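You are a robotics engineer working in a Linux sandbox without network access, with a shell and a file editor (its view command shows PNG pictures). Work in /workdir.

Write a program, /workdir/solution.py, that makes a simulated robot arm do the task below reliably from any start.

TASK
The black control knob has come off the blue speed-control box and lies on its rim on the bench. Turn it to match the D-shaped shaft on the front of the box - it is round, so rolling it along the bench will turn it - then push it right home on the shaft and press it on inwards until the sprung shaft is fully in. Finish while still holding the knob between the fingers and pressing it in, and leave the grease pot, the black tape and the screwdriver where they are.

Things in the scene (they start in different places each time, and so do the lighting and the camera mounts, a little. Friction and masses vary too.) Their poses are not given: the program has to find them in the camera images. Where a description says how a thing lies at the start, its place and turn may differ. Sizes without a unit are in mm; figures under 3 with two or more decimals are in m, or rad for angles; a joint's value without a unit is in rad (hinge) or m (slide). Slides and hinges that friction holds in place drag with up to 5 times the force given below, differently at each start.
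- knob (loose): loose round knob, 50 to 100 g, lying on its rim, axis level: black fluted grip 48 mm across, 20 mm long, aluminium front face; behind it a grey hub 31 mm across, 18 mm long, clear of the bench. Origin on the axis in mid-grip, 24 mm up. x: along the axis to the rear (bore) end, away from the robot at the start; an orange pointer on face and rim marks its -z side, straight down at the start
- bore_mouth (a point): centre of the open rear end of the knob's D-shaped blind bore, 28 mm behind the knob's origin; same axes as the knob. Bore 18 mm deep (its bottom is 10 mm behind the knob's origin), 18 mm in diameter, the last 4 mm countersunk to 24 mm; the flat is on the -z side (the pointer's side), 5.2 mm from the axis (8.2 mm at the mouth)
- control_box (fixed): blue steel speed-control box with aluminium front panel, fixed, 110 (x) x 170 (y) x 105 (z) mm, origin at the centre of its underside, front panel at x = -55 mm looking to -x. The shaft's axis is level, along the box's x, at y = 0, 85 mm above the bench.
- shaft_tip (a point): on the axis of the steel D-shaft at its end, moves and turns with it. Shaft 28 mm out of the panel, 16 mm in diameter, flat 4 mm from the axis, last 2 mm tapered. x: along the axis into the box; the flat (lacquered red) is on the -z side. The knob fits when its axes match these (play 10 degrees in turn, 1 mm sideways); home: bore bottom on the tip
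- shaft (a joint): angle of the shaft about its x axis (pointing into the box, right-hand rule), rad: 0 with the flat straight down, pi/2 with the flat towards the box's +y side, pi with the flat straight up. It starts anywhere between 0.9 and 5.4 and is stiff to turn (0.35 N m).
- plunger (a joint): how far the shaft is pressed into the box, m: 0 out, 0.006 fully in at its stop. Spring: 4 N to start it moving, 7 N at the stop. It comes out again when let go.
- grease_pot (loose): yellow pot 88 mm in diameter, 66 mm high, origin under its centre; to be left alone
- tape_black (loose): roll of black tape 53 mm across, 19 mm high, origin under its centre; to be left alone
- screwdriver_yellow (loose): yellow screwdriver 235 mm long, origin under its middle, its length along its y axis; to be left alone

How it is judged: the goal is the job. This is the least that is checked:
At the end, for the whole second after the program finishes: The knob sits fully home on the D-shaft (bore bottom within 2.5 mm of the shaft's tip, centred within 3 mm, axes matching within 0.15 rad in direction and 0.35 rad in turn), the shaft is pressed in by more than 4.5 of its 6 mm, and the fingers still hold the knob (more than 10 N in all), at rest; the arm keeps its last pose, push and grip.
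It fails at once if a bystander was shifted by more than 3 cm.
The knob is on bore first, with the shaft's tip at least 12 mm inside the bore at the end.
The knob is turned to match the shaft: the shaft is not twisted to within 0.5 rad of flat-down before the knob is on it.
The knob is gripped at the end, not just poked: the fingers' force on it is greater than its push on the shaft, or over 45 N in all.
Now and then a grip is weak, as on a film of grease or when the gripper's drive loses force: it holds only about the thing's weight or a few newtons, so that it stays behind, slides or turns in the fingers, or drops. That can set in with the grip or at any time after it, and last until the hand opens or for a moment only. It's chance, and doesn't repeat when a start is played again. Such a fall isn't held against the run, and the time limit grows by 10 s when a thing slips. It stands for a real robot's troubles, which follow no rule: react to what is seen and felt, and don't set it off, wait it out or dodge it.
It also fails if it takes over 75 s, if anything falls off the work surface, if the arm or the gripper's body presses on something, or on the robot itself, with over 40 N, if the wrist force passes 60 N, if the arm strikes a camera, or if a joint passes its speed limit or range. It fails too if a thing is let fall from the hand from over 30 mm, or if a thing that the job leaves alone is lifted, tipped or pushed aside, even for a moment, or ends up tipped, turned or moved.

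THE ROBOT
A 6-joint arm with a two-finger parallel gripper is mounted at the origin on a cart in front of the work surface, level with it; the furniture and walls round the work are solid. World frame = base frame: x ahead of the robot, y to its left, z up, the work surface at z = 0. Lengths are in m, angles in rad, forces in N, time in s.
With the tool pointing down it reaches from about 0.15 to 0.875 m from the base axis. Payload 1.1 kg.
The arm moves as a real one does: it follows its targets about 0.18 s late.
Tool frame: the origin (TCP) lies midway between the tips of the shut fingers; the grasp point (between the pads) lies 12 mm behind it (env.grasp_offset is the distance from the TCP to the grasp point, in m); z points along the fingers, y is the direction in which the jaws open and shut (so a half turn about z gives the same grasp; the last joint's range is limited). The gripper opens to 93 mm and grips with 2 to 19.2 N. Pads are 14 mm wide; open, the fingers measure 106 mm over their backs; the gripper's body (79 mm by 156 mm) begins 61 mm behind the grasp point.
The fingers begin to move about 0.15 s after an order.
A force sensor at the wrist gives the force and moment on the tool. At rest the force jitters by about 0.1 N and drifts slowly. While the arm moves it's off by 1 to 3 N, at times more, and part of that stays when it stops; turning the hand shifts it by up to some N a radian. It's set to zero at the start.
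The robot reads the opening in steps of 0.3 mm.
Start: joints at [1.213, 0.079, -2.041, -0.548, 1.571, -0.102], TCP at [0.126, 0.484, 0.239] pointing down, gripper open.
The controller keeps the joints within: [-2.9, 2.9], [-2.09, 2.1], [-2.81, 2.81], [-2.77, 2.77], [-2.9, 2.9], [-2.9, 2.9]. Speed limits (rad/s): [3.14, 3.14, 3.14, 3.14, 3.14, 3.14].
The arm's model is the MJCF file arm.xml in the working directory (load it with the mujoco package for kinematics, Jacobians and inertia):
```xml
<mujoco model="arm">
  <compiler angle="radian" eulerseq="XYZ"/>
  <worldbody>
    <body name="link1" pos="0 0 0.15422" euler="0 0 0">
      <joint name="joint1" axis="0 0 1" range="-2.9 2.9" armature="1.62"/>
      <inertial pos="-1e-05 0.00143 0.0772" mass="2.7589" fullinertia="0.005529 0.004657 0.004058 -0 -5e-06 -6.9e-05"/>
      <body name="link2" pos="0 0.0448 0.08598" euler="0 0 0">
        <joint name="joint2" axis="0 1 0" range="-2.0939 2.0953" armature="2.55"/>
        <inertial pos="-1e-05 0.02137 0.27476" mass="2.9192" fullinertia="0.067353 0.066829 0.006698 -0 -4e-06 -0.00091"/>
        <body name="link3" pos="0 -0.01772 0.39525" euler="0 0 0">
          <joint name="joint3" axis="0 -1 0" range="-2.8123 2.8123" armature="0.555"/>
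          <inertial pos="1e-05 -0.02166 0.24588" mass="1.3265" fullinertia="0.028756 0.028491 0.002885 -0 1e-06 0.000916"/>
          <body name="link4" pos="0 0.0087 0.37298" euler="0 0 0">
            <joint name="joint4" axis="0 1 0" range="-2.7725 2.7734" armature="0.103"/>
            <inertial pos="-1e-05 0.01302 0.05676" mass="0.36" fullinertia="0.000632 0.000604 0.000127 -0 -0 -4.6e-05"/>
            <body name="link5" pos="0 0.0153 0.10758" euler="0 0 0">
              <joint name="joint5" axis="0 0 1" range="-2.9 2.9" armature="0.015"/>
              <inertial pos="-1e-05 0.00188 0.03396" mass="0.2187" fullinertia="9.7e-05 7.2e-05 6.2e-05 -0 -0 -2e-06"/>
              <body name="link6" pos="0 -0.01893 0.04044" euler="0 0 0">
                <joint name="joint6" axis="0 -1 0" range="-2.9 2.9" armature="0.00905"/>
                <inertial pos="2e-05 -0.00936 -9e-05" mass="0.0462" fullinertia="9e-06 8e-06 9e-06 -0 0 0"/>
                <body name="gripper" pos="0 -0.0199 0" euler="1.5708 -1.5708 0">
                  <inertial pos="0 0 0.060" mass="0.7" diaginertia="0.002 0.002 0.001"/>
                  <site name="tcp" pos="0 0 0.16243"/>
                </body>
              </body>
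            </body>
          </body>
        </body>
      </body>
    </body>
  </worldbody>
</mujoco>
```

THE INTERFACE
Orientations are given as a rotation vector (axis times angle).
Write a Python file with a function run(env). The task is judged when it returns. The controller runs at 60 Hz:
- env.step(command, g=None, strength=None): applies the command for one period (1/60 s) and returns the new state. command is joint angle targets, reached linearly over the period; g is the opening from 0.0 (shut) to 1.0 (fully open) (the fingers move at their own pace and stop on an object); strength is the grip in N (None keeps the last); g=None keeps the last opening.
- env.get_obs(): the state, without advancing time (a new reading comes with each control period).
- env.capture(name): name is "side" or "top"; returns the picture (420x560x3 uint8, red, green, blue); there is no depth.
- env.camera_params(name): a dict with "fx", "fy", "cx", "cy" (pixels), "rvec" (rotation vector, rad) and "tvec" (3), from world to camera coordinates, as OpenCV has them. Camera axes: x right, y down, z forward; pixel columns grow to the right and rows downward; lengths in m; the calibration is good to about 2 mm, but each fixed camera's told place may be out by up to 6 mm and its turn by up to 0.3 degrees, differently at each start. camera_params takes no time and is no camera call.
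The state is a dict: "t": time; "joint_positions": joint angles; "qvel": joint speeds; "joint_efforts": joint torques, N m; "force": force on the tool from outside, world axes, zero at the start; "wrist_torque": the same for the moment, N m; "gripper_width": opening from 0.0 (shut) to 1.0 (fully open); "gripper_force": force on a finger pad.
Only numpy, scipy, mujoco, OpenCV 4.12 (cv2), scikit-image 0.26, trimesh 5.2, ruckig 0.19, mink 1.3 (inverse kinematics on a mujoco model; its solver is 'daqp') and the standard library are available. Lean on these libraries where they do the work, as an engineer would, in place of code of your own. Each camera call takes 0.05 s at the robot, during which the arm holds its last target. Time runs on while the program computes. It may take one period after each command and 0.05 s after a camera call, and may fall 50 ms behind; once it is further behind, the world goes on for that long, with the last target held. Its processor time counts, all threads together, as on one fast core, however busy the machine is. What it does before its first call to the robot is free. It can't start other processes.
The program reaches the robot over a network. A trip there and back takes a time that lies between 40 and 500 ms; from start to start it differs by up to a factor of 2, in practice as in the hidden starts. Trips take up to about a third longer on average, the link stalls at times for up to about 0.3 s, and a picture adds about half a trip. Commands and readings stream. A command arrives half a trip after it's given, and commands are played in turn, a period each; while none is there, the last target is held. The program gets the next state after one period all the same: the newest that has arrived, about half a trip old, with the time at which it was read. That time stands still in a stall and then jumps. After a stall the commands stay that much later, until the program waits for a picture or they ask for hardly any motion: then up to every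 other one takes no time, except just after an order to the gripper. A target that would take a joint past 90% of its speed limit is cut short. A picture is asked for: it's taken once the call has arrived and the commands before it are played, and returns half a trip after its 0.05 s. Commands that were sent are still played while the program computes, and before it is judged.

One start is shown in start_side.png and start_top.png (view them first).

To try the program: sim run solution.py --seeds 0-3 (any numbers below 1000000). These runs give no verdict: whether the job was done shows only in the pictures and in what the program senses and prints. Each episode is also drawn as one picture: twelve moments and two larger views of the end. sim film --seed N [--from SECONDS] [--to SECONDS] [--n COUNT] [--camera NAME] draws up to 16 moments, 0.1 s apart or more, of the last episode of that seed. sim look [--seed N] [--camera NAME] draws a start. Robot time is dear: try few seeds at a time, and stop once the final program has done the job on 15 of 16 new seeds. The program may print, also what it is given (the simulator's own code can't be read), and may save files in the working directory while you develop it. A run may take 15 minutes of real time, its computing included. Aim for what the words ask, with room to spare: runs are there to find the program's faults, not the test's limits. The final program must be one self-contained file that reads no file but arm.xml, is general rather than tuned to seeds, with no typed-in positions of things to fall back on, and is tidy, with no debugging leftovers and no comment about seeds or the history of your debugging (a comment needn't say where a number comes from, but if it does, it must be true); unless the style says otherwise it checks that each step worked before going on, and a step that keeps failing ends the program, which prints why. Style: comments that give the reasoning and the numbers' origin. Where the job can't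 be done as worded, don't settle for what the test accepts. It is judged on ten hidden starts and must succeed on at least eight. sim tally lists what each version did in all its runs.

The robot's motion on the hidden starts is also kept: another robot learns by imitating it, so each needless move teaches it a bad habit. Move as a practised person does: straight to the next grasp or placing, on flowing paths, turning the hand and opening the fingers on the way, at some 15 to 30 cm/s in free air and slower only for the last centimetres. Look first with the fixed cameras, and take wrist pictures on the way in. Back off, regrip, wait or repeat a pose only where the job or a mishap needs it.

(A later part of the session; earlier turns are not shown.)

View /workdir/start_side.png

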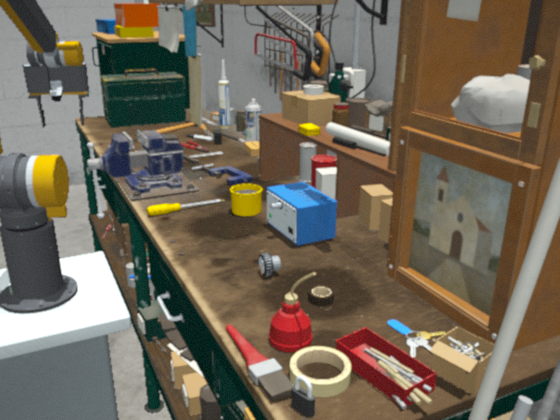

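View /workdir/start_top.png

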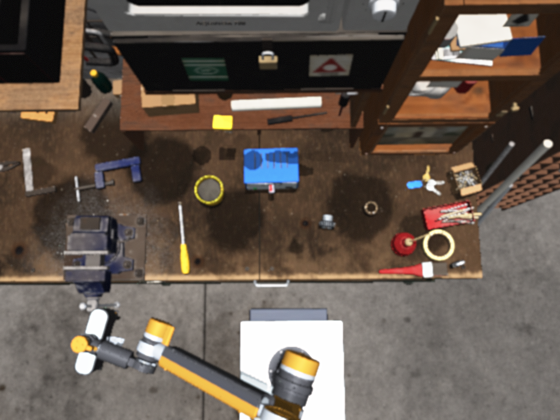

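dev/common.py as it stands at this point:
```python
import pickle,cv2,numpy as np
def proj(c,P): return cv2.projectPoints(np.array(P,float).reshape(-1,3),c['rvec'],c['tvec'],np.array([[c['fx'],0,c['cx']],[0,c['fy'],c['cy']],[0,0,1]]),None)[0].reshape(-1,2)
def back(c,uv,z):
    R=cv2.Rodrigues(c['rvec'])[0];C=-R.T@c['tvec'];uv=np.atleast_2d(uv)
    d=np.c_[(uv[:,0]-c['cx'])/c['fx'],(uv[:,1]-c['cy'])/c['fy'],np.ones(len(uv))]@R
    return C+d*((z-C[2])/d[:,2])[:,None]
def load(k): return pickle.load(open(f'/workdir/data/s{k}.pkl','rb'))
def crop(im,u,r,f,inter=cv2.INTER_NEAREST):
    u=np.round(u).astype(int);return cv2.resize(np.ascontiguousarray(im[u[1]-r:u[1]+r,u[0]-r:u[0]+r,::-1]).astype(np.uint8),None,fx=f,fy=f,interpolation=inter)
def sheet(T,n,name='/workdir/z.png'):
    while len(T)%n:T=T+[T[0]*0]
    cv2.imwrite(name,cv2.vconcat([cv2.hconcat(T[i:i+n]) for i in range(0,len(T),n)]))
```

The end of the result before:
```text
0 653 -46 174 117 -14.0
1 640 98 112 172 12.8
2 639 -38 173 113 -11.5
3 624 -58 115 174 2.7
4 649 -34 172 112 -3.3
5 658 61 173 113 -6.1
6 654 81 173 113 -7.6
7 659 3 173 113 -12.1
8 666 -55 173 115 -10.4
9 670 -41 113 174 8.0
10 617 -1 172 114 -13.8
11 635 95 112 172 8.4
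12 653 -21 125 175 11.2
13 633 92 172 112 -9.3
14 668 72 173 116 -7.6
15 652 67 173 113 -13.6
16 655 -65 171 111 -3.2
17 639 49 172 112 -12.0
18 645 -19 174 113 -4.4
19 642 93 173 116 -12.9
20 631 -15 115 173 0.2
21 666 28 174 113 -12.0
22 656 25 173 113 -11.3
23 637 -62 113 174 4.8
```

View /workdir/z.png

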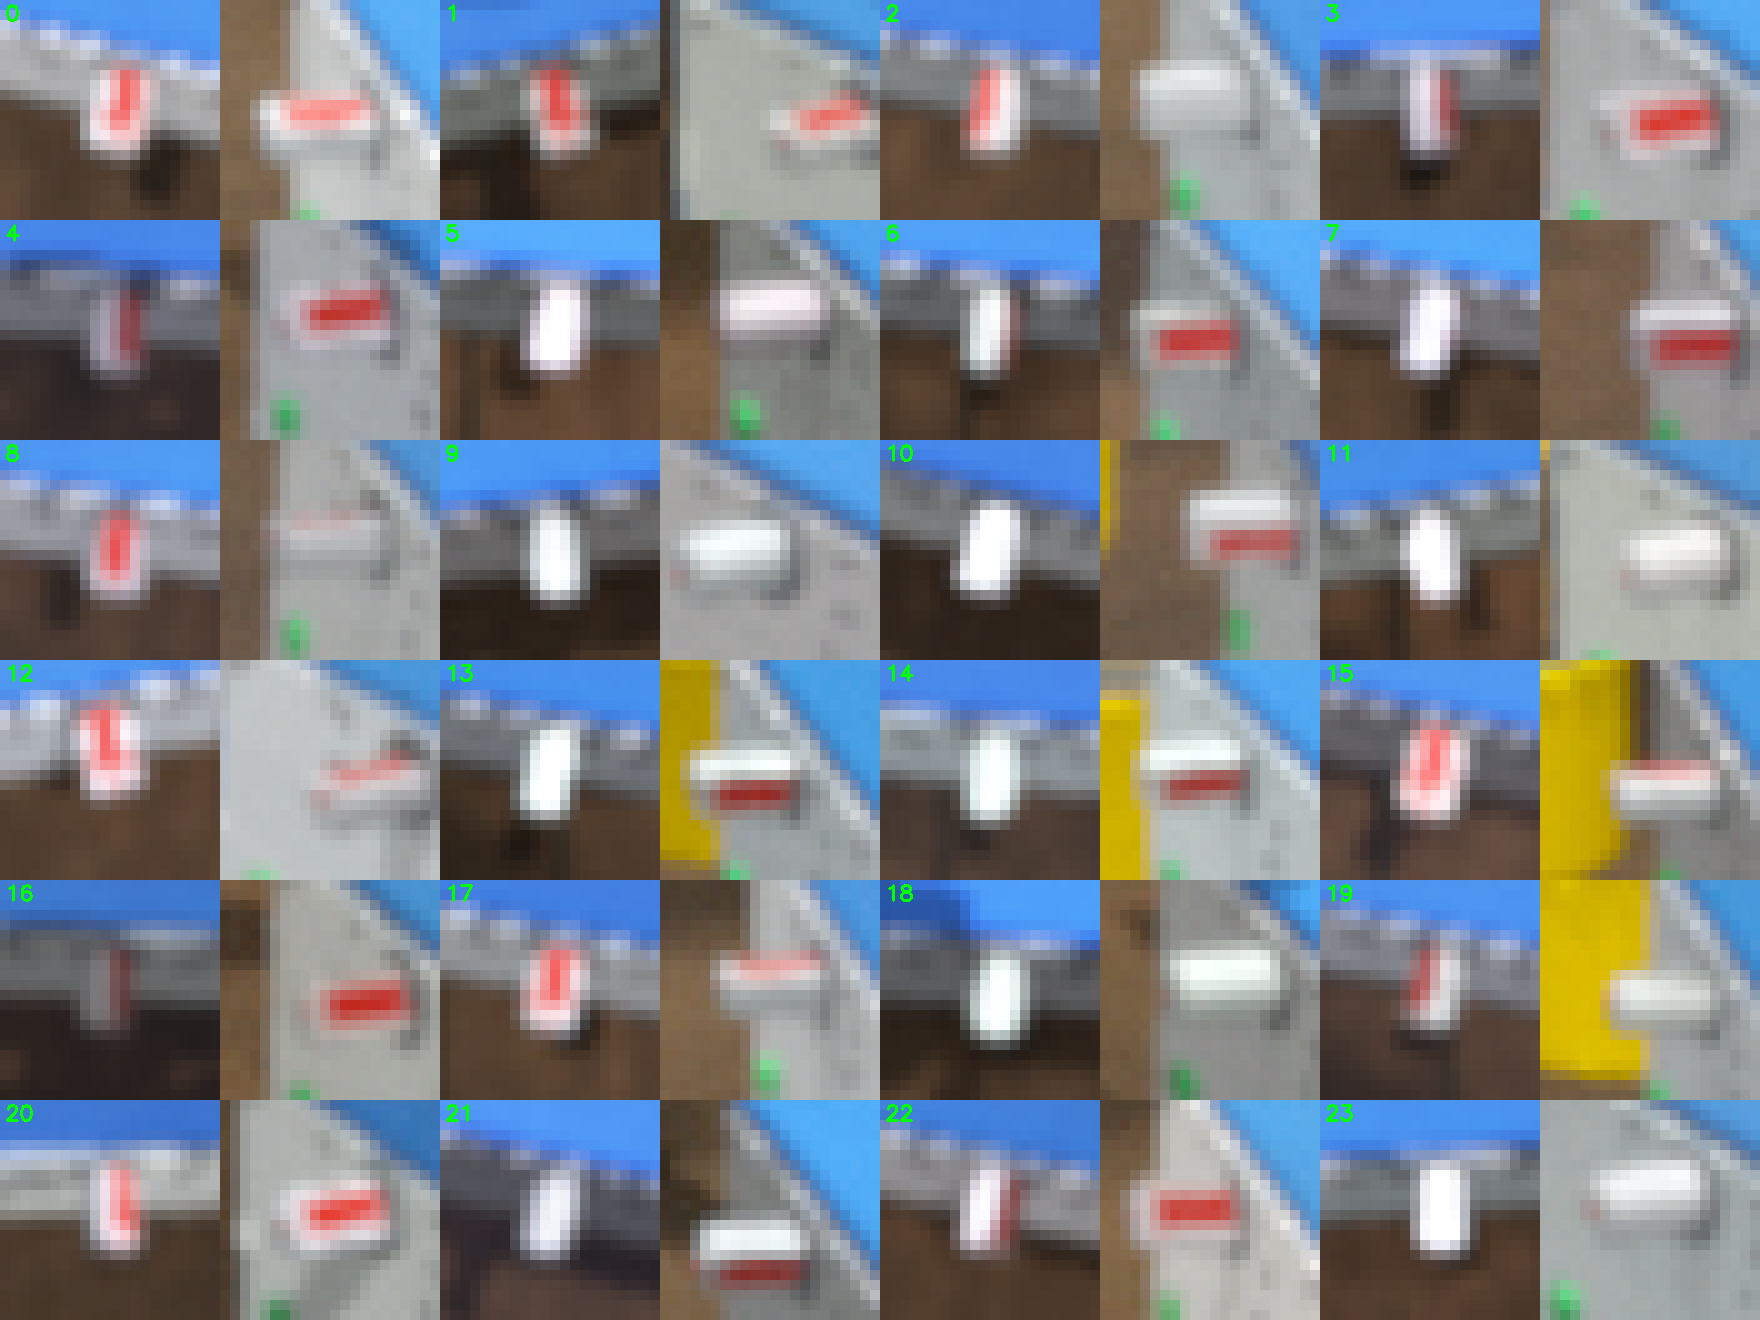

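```bash
cd /workdir; sim look --seed 0 --camera help; cat > dev/v3.py <<'E'
from common import *
d=load(17);im=np.mean(d['top'],0);s=np.mean(d['side'],0)
print('noise',np.std(d['top'][0].astype(float)-d['top'][1])/1.41,np.std(d['side'][0].astype(float)-d['side'][1])/1.41)
p=[.62,.049,.07]
T=[crop(im,proj(d['cam']['top'],p)[0],44,10),crop(s,proj(d['cam']['side'],p)[0],44,10)]
p=[.126,.484,.29]
T+=[crop(im,proj(d['cam']['top'],p)[0],44,10),crop(s,proj(d['cam']['side'],p)[0],44,10)]
sheet(T,2)
E
python dev/v3.py
```

View /workdir/z.png

```text
noise 0.5646058613826892 2.2975293635313
refused: cameras: side, top
```

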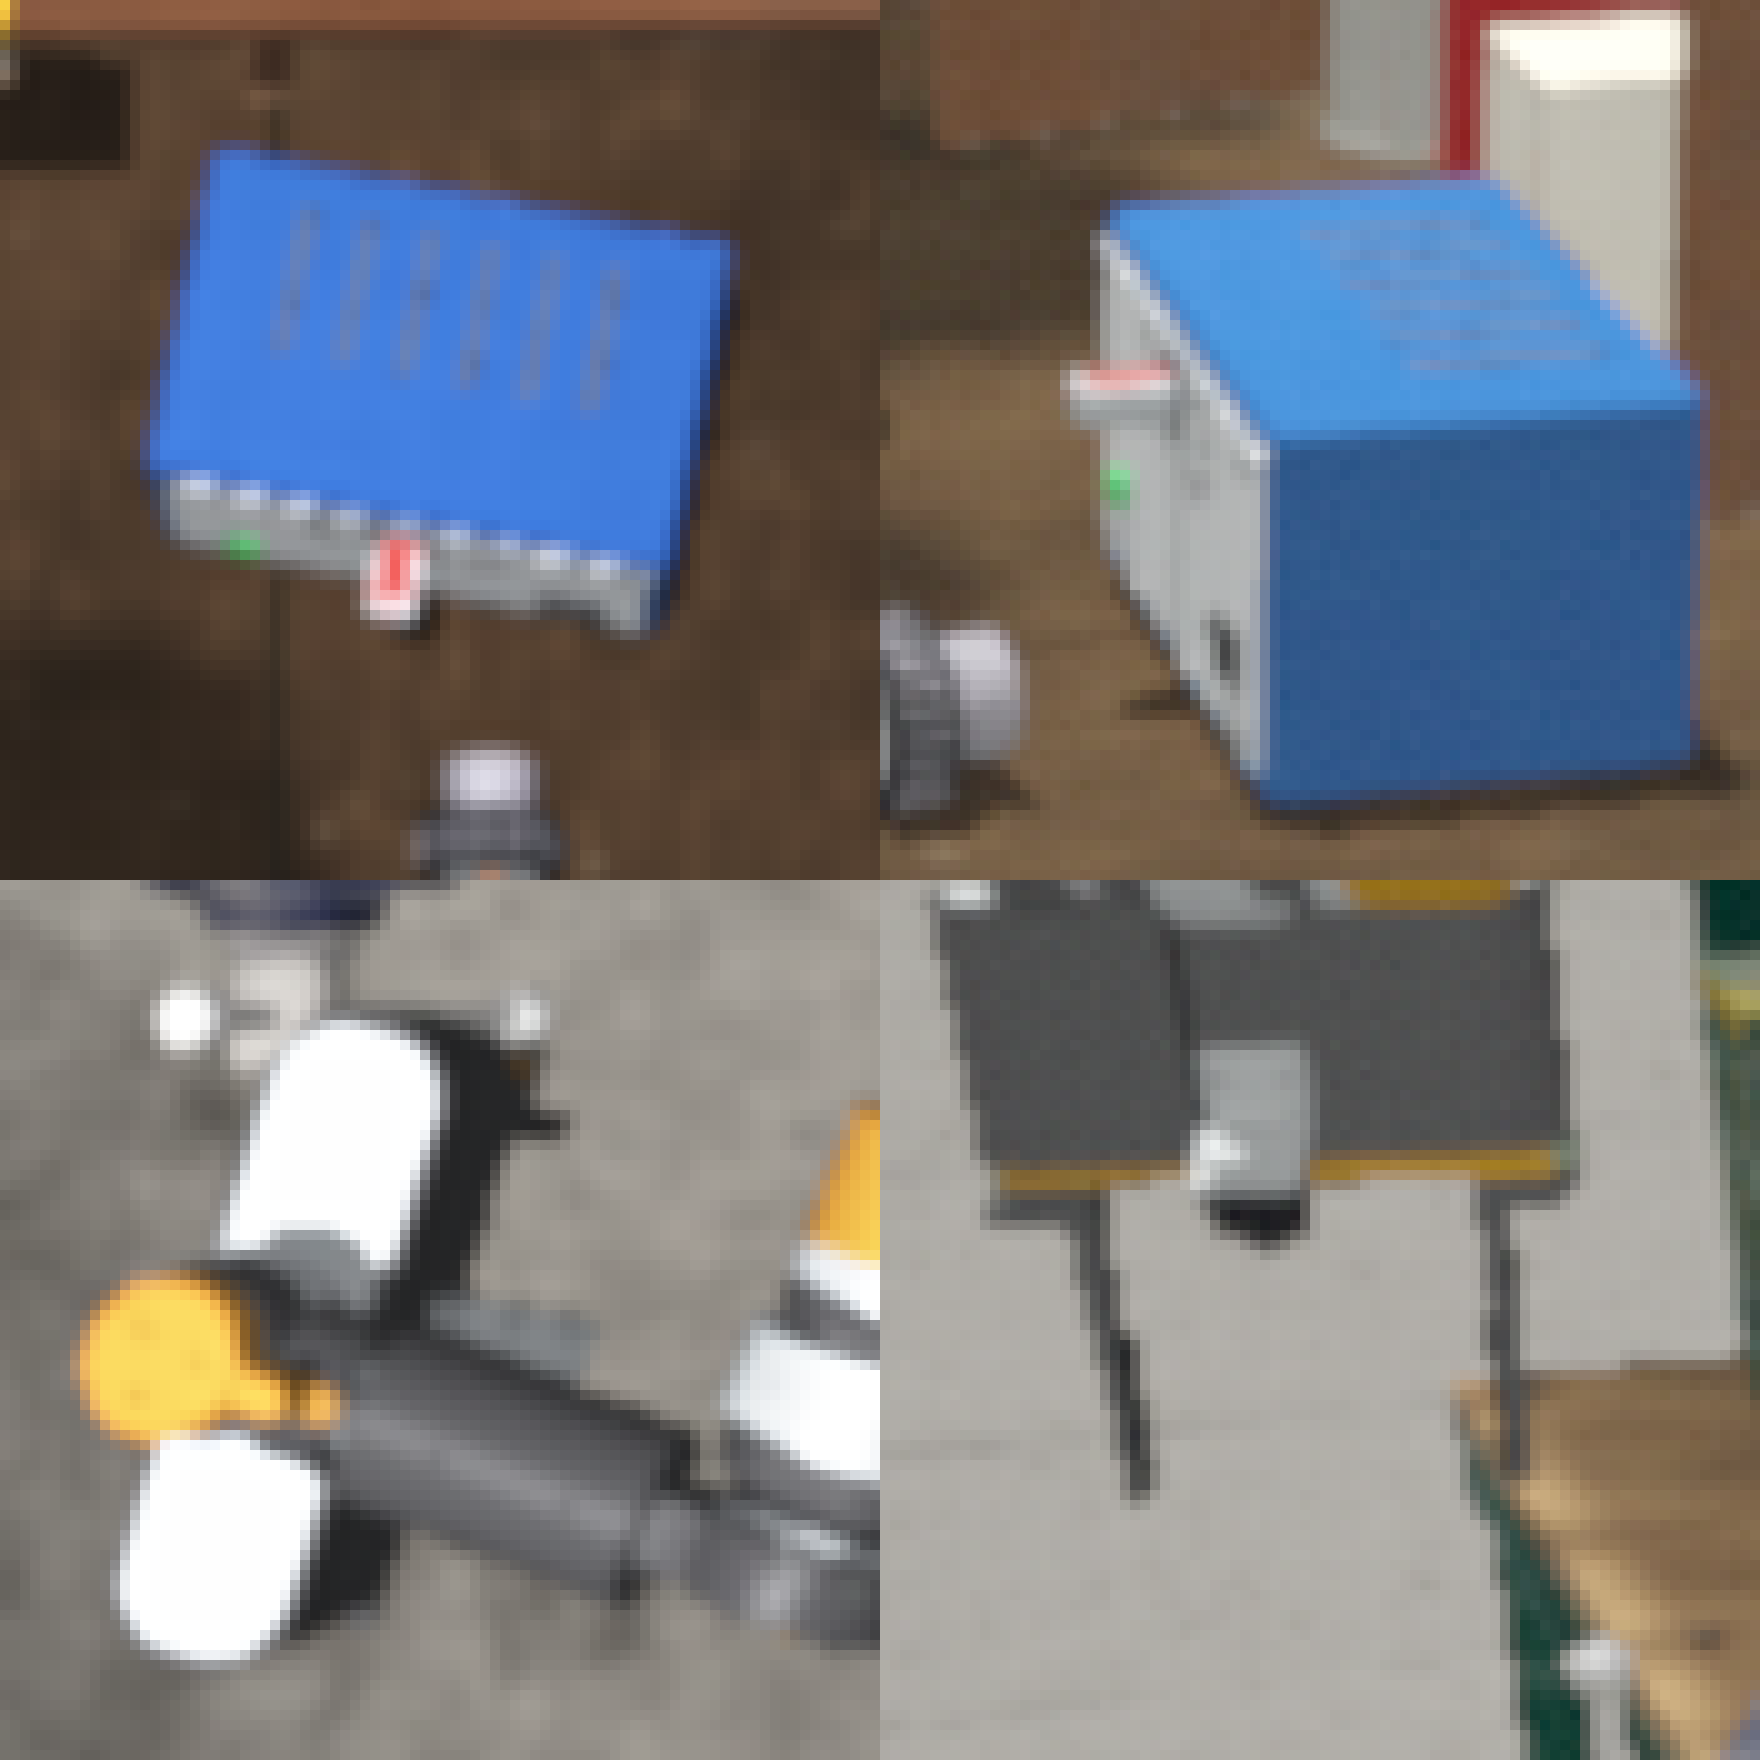

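```bash
cd /workdir; cat > dev/v4.py <<'E'
from common import *
kn=[(90,193),(693,162),(1090,125),(1632,184),(224,500),(752,444),(1028,497),(1634,489),(320,808),(595,716),(1123,788),(1638,761),(149,1048),(774,1104),(1046,1088),(1688,1044),(264,1351),(669,1358),(1191,1402),(1505,1396),(287,1661),(574,1680),(1060,1661),(1483,1699)]
T=[];K=[]
for k in range(24):
    d=load(k);im=np.mean(d['top'],0);s=np.mean(d['side'],0)
    u=proj(d['cam']['top'],[.52,0,0])[0].astype(int)+np.array([kn[k][0]%460/2-115,kn[k][1]%300/2-75])
    p=back(d['cam']['top'],u,.024)[0];K.append(p);print(k,p.round(3))
    t=cv2.hconcat([crop(im,u,16,7,cv2.INTER_CUBIC),crop(s,proj(d['cam']['side'],p)[0],16,7,cv2.INTER_CUBIC)])
    cv2.putText(t,str(k),(5,20),0,.7,(0,255,0),2);T.append(t)
sheet(T,4);np.save('dev/knob_rough.npy',K)
import mujoco
m=mujoco.MjModel.from_xml_path('arm.xml');D=mujoco.MjData(m);D.qpos[:]=d['obs']['joint_positions'];mujoco.mj_kinematics(m,D);print(D.site_xmat.reshape(3,3).round(2),D.xpos.round(3),mujoco.__version__)
# camera error: register bench texture between starts
def rect(d):
    X,Y=np.meshgrid(np.arange(.30,.8,.002),np.arange(-.45,.45,.002),indexing='ij')
    u=proj(d['cam']['top'],np.c_[X.ravel(),Y.ravel(),0*X.ravel()]).reshape(*X.shape,2).astype(np.float32)
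    g=np.log(np.mean(d['top'],0).sum(2)+30).astype(np.float32);g=np.clip(g-cv2.GaussianBlur(g,(0,0),3),-.1,.1)
    return cv2.remap(g,u[...,0],u[...,1],1)
r0=rect(load(0));E=np.array([cv2.phaseCorrelate(r0,rect(load(k)))[0] for k in range(24)])*2;E-=E.mean(0);print(E.round(1).T,E.std(0))
E
python dev/v4.py
```

View /workdir/z.png

```text
0 [0.446 0.226 0.024]
1 [ 0.497 -0.003  0.024]
2 [0.561 0.101 0.024]
3 [ 0.462 -0.034  0.024]
4 [0.434 0.009 0.024]
5 [ 0.527 -0.1    0.024]
6 [0.444 0.198 0.024]
7 [ 0.453 -0.033  0.024]
8 [ 0.416 -0.141  0.024]
9 [0.572 0.158 0.024]
10 [0.456 0.043 0.024]
11 [ 0.499 -0.044  0.024]
12 [0.521 0.133 0.024]
13 [ 0.431 -0.136  0.024]
14 [0.458 0.169 0.024]
15 [ 0.527 -0.124  0.024]
16 [ 0.514 -0.051  0.024]
17 [0.503 0.035 0.024]
18 [ 0.43  -0.065  0.024]
19 [0.444 0.173 0.024]
20 [ 0.499 -0.091  0.024]
21 [0.464 0.192 0.024]
22 [0.496 0.15  0.024]
23 [0.434 0.208 0.024]
[[ 0.25  0.97 -0.  ]
 [ 0.97 -0.25 -0.  ]
 [-0.   -0.   -1.  ]] [[ 0.     0.     0.   ]
 [ 0.     0.     0.154]
 [-0.042  0.016  0.24 ]
 [-0.014  0.039  0.634]
 [ 0.089  0.34   0.44 ]
 [ 0.112  0.446  0.439]
 [ 0.127  0.484  0.42 ]
 [ 0.127  0.484  0.401]] 3.10.0
[[-1.5  7.6  0.6 -7.9 -3.6 -1.5 -0.6 -0.1  2.5  0.4 -1.9 -2.9  5.6  3.9
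   0.2  2.3  1.5  6.4 -7.7  7.6 -9.1  5.5 -4.4 -2.9]
 [ 2.5 -5.1  5.4  0.3  2.2 -1.4  3.4 -8.4  0.   7.4 -8.9 -1.  -0.5  0.4
   4.8 -0.7 -6.4  1.3 -1.6  3.5 -2.   5.3  0.9 -1.3]] [4.61168298 4.09690327]
```

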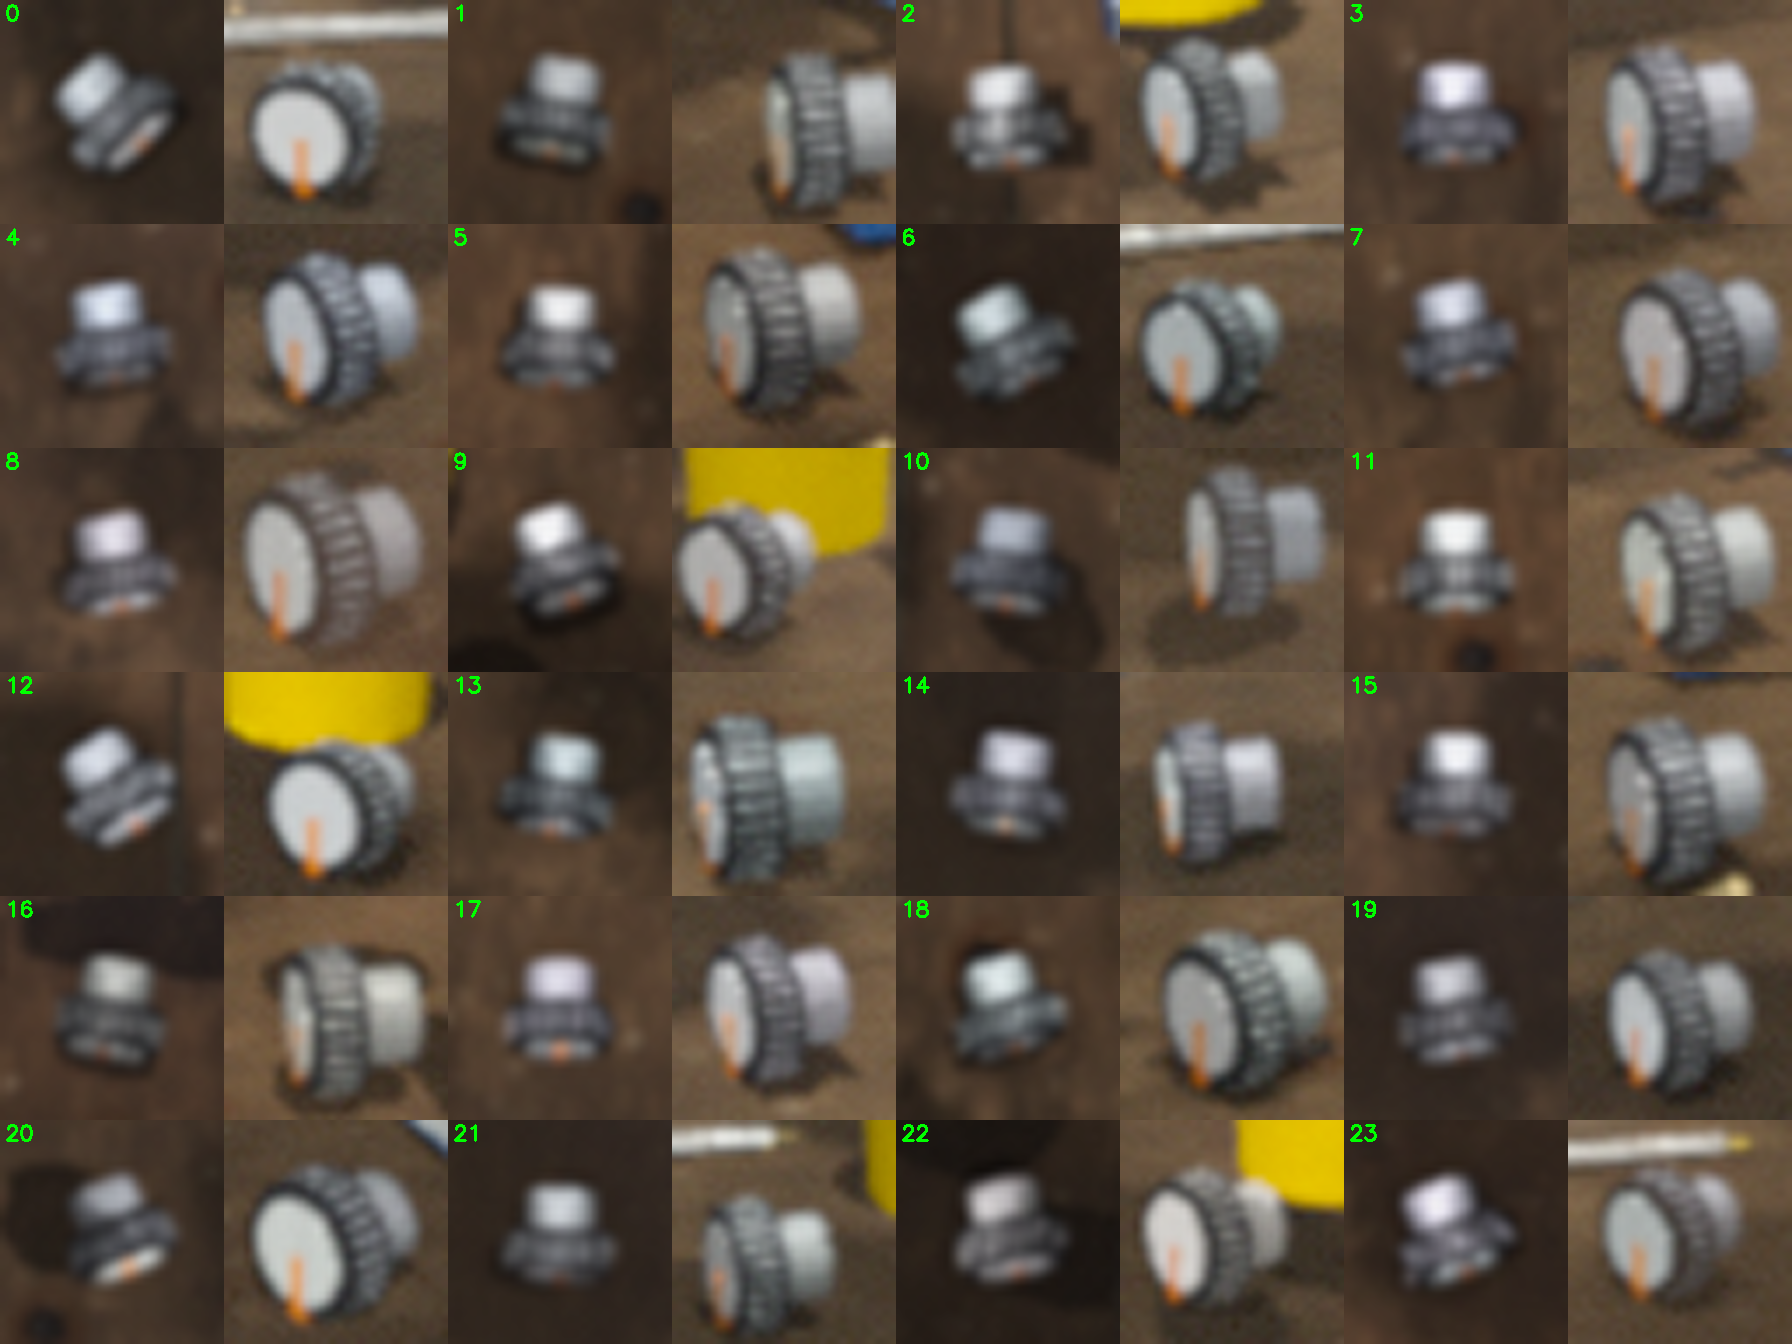

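```bash
cd /workdir; cat > dev/vis.py <<'E'
import numpy as np, cv2
from scipy.spatial.transform import Rotation as Rot
def rot(axis,a): return cv2.Rodrigues(np.eye(3)['xyz'.index(axis)]*float(a))[0]
class Camera:
    def __init__(s,p):
        s.R=cv2.Rodrigues(np.array(p['rvec'],float))[0]; s.pos=-s.R.T@p['tvec']
        s.f=np.array([p['fx'],p['fy']]); s.c=np.array([p['cx'],p['cy']])
    def project(s,P):
        q=(np.asarray(P)-s.pos)@s.R.T; return q[...,:2]/q[...,2:]*s.f+s.c
    def rays(s,uv):
        d=(np.asarray(uv,float)-s.c)/s.f; return np.concatenate([d,np.ones_like(d[...,:1])],-1)@s.R
    def at_height(s,uv,z):
        d=s.rays(uv); return s.pos+d*(z-s.pos[2])/d[...,2:]
def cast(o,d,x=None,y=None,z=None,r=None,flat=None):
    """returns depth, face"""
    n=d.shape[1];tin=np.zeros(n,np.float32);tout=np.full(n,9,np.float32);face=np.zeros(n,np.int8)
    for k,lim in enumerate((x,y,z)):
        if lim is None: continue
        inv=1/d[k];a=np.float32(lim[0]-o[k])*inv;b=np.float32(lim[1]-o[k])*inv
        lo=np.minimum(a,b);face[lo>tin]=k;tin=np.maximum(tin,lo);tout=np.minimum(tout,np.maximum(a,b))
    if r is not None:
        A=d[1]**2+d[2]**2;mid=-(np.float32(o[1])*d[1]+np.float32(o[2])*d[2])/A
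        h=(np.float32(r*r)-(np.float32(o[1])*d[2]-np.float32(o[2])*d[1])**2/A)/A
        half=np.sign(h)*np.sqrt(np.abs(h));lo=mid-half
        face[lo>tin]=3;tin=np.maximum(tin,lo);tout=np.minimum(tout,mid+half)
    return np.where(tin<tout,tin,np.float32(9)),face
class Patch:
    def __init__(s,cam,im,pts,margin=4,blur=.7,ss=4):
        uv=cam.project(pts);lo=np.floor(uv.min(0)-margin).astype(int);hi=np.ceil(uv.max(0)+margin).astype(int)
        s.cam=cam;s.lo=lo;s.img=im[lo[1]:hi[1],lo[0]:hi[0]].astype(np.float32);s.h,s.w=s.img.shape[:2];s.blur=blur
        g=np.stack(np.meshgrid(np.arange(lo[0],hi[0]),np.arange(lo[1],hi[1])),-1).reshape(1,-1,2)
        k=np.arange(ss);off=np.c_[(k+.5)/ss-.5,((k*{1:1,5:2,8:3,13:5}[ss]+ss//2)%ss+.5)/ss-.5];s.ss=ss
        s.d=cam.rays(g+off[:,None]).reshape(-1,3).T.astype(np.float32)
        u,v=np.meshgrid(np.linspace(0,2,s.w),np.linspace(0,2,s.h))
        s.bg=np.array([(np.maximum(0,1-abs(u-i))*np.maximum(0,1-abs(v-j))).ravel() for i in range(3) for j in range(3)],np.float32)
        s.wt=np.ones(s.h*s.w,np.float32)
    def local(s,p,R): return R.T@(s.cam.pos-p),R.T.astype(np.float32)@s.d
    def soften(s,L):
        a=np.array(L,np.float32).reshape(len(L),s.ss,s.h,s.w).mean(1)
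        return np.array([cv2.GaussianBlur(x,(5,5),s.blur).ravel() for x in a])
    def explain(s,layers,cover):
        B=s.soften(layers+[cover]);A=np.vstack([B[:-1],s.bg*(1-B[-1])]);Y=s.img.reshape(-1,3)
        Aw=A*s.wt;s.col=np.linalg.solve((Aw@Aw.T).astype(float)+1e-3*np.eye(len(A)),Aw@(Y*s.wt[:,None]))
        s.model=A.T@s.col;s.res=Y-s.model
        return (s.res*s.wt[:,None]).ravel()
    def reweigh(s,scale=25): s.wt=(1/np.sqrt(1+(s.res**2).sum(1)/scale**2)).astype(np.float32)
def refine(f,x,step,patches,iters=6):
    x=np.array(x,float);step=np.array(step)
    for it in range(iters):
        if it:
            f(x)
            for p in patches:p.reweigh()
        r=f(x);J=np.array([(f(x+e)-f(x-e))/2 for e in np.diag(step)])
        dx=np.clip(-np.linalg.solve(J@J.T+1e-3*np.eye(len(x)),J@r),-4,4);x+=dx*step
        if it>1 and abs(dx).max()<.08:break
    f(x);return x
def box_view(P,p,R,g=(-.055,-.057,.082,.003,.102)):
    o,d=P.local(p,R)
    tb,fb=cast(o,d,x=(g[0],.055),y=(-.085,.085),z=(0,.105))
    tp,fp=cast(o,d,x=(g[1],0),y=(-g[2],g[2]),z=(g[3],g[4]))
    b=tb<tp;pn=tp<tb
    return P.explain([b&(fb==2),b&(fb<2),pn&(fp<2),pn&(fp==2)],b|pn)
def box_corners(p,R): return p+np.array([[x,y,z] for x in(-.057,.055) for y in(-.085,.085) for z in(0,.105)])@R.T
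E
cat > dev/t1.py <<'E'
from common import *
from vis import *
import time
T=[];out=[]
for k in range(24):
    d=load(k);im=d['top'][0];cam=Camera(d['cam']['top']);sc=Camera(d['cam']['side']);f=im.astype(int)
    m=((f[...,2]-f[...,0]>50)&(f[...,2]>90)).astype(np.uint8)
    n,l,st,ce=cv2.connectedComponentsWithStats(m);i=1+np.argmax(st[1:,4])
    Q=cam.at_height(np.argwhere(l==i)[:,::-1],.105)
    (x,y),(w,h),a=cv2.minAreaRect(Q[:,:2].astype(np.float32)*1000);a=np.radians((a+45)%90-45)
    p=np.array([x/1e3,y/1e3,0]);t0=time.time()
    P=Patch(cam,im,box_corners(p,rot('z',a)),ss=5)
    X=refine(lambda x:box_view(P,np.r_[x[:2],0],rot('z',x[2])),[*p[:2],a],[1e-3,1e-3,.015],[P])
    p=np.r_[X[:2],0]
    S=Patch(sc,d['side'][0],box_corners(p,rot('z',a)),margin=9,ss=5)
    Y=refine(lambda x:box_view(S,p+x[:2]@sc.R[:2],rot('z',x[2])),[0,0,X[2]],[1.5e-3,1.5e-3,.015],[S],10)
    t1=time.time()-t0
    g0=np.array([-.055,-.057,.082,.003,.102,.7,.7])
    def ff(x):
        P.blur,S.blur=x[-2:]
        return np.r_[box_view(P,np.r_[x[:2],0],rot('z',x[2]),x[6:]),box_view(S,p+x[3:5]@sc.R[:2],rot('z',x[5]),x[6:])]
    Z=refine(ff,np.r_[X,Y,g0],[5e-4,5e-4,.01]*2+[5e-4]*5+[.05]*2,[P,S],10)
    print(k,(X*[1e3,1e3,57.3]).round(1),(Y*[1e3,1e3,57.3]).round(1),round(t1,2),(Z[6:11]*1e3).round(1),Z[11:].round(2));out.append(Z)
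    if k<4:
      for Q in(P,S):
        for a in(Q.img,Q.model.reshape(Q.img.shape),128+2*Q.res.reshape(Q.img.shape)): T.append(cv2.resize(np.clip(a,0,255).astype(np.uint8)[...,::-1],(300,280),interpolation=0))
sheet(T,6);print(np.median(out,0)[6:])
E
OMP_NUM_THREADS=1 OPENBLAS_NUM_THREADS=1 python dev/t1.py
```

View /workdir/z.png

```text
0 [655.9 -46.4 -14. ] [ -5.6   2.8 -14. ] 0.12 [-52.6 -56.7  79.5  13.3  99.1] [0.73 0.77]
1 [641.1  97.7  12.8] [12.5  5.6 11.9] 0.1 [-53.5 -55.5  80.7  11.9  98.2] [0.79 0.68]
2 [639.1 -38.2 -11.6] [ -5.6  -4.1 -11.8] 0.07 [-53.5 -56.2  81.   13.3  97.6] [0.8  0.81]
3 [624.7 -58.2   2.6] [0.  2.6 1.3] 0.07 [-53.7 -55.8  80.2  13.6  99.3] [0.76 0.81]
4 [649.  -33.5  -3.4] [-0.2 -4.2 -4.3] 0.06 [-51.3 -56.2  79.3  13.1 102.2] [0.75 0.75]
5 [658.2  60.1  -6.2] [-2.1 -4.4 -6.6] 0.07 [-54.5 -56.1  81.6  12.1  98.2] [0.72 0.8 ]
6 [654.9  81.   -7.8] [-7.9  0.1 -8.2] 0.07 [-54.8 -56.7  81.6  13.6  99.1] [0.74 0.79]
7 [659.1   2.9 -12.3] [  5.7   2.1 -12. ] 0.08 [-53.3 -55.2  80.7  12.9  98.7] [0.75 0.77]
8 [667.2 -55.4 -10.2] [ -2.   -3.2 -10.5] 0.05 [-51.2 -55.8  79.8  13.1  97.2] [0.76 0.72]
9 [671.1 -41.    7.9] [-12.    1.2   7.1] 0.1 [-54.  -55.6  81.4  12.1 101.8] [0.75 0.76]
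10 [617.8  -0.7 -13.4] [  6.5  -7.1 -13.8] 0.08 [-52.  -56.3  79.5  11.5 102.2] [0.77 0.78]
11 [635.8  95.5   8.1] [4.4 4.3 7.6] 0.07 [-54.  -55.6  79.6  12.9 100.2] [0.75 0.71]
12 [660.  -20.6  10.6] [2.  4.8 9.8] 0.13 [-53.6 -55.8  80.6  11.6 100.4] [0.76 0.76]
13 [633.4  92.7  -9.4] [-7.6  2.3 -8.7] 0.09 [-52.9 -55.9  81.2  13.8  98.9] [0.76 0.76]
14 [669.4  72.5  -6.9] [-6.2  1.1 -6.9] 0.08 [-53.8 -56.5  80.8  13.1  99.1] [0.76 0.74]
15 [652.7  67.2 -13. ] [  2.5   4.2 -13.5] 0.07 [-53.6 -56.1  80.5  13.4  97.4] [0.74 0.79]
16 [655.8 -64.7  -3.8] [ 4.3  3.3 -4. ] 0.11 [-51.5 -56.2  78.7  12.6 102.6] [0.79 0.74]
17 [640.   49.6 -12. ] [ -1.2  -2.1 -12. ] 0.04 [-53.7 -56.   81.6  12.9  99.5] [0.85 0.75]
18 [646.3 -19.9  -4.4] [ 0.9 -1.4 -4.9] 0.04 [-51.7 -57.4  80.8  14.5 104.3] [0.73 0.79]
19 [643.8  93.3 -12.4] [ -0.3   1.3 -12.3] 0.06 [-52.9 -55.6  79.9  13.   97.6] [0.75 0.74]
20 [632.4 -15.1   0.8] [-1.3 -1.9 -0.2] 0.08 [-50.5 -55.9  80.4   8.6  96.8] [0.78 0.68]
21 [666.1  27.3 -12. ] [ -6.5   7.8 -12.1] 0.09 [-54.1 -56.6  80.8  10.1  97.1] [0.75 0.78]
22 [656.2  24.5 -11.3] [ -6.3  -0.4 -11.1] 0.09 [-52.4 -55.8  80.6  12.9  98.6] [0.77 0.76]
23 [638.1 -62.6   4.2] [-2.  -2.1  3.5] 0.05 [-53.4 -55.7  80.   13.1  98.6] [0.73 0.78]
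[-0.05345424 -0.05594776  0.0806272   0.01295149  0.09898917  0.75343369
  0.76336795]
```

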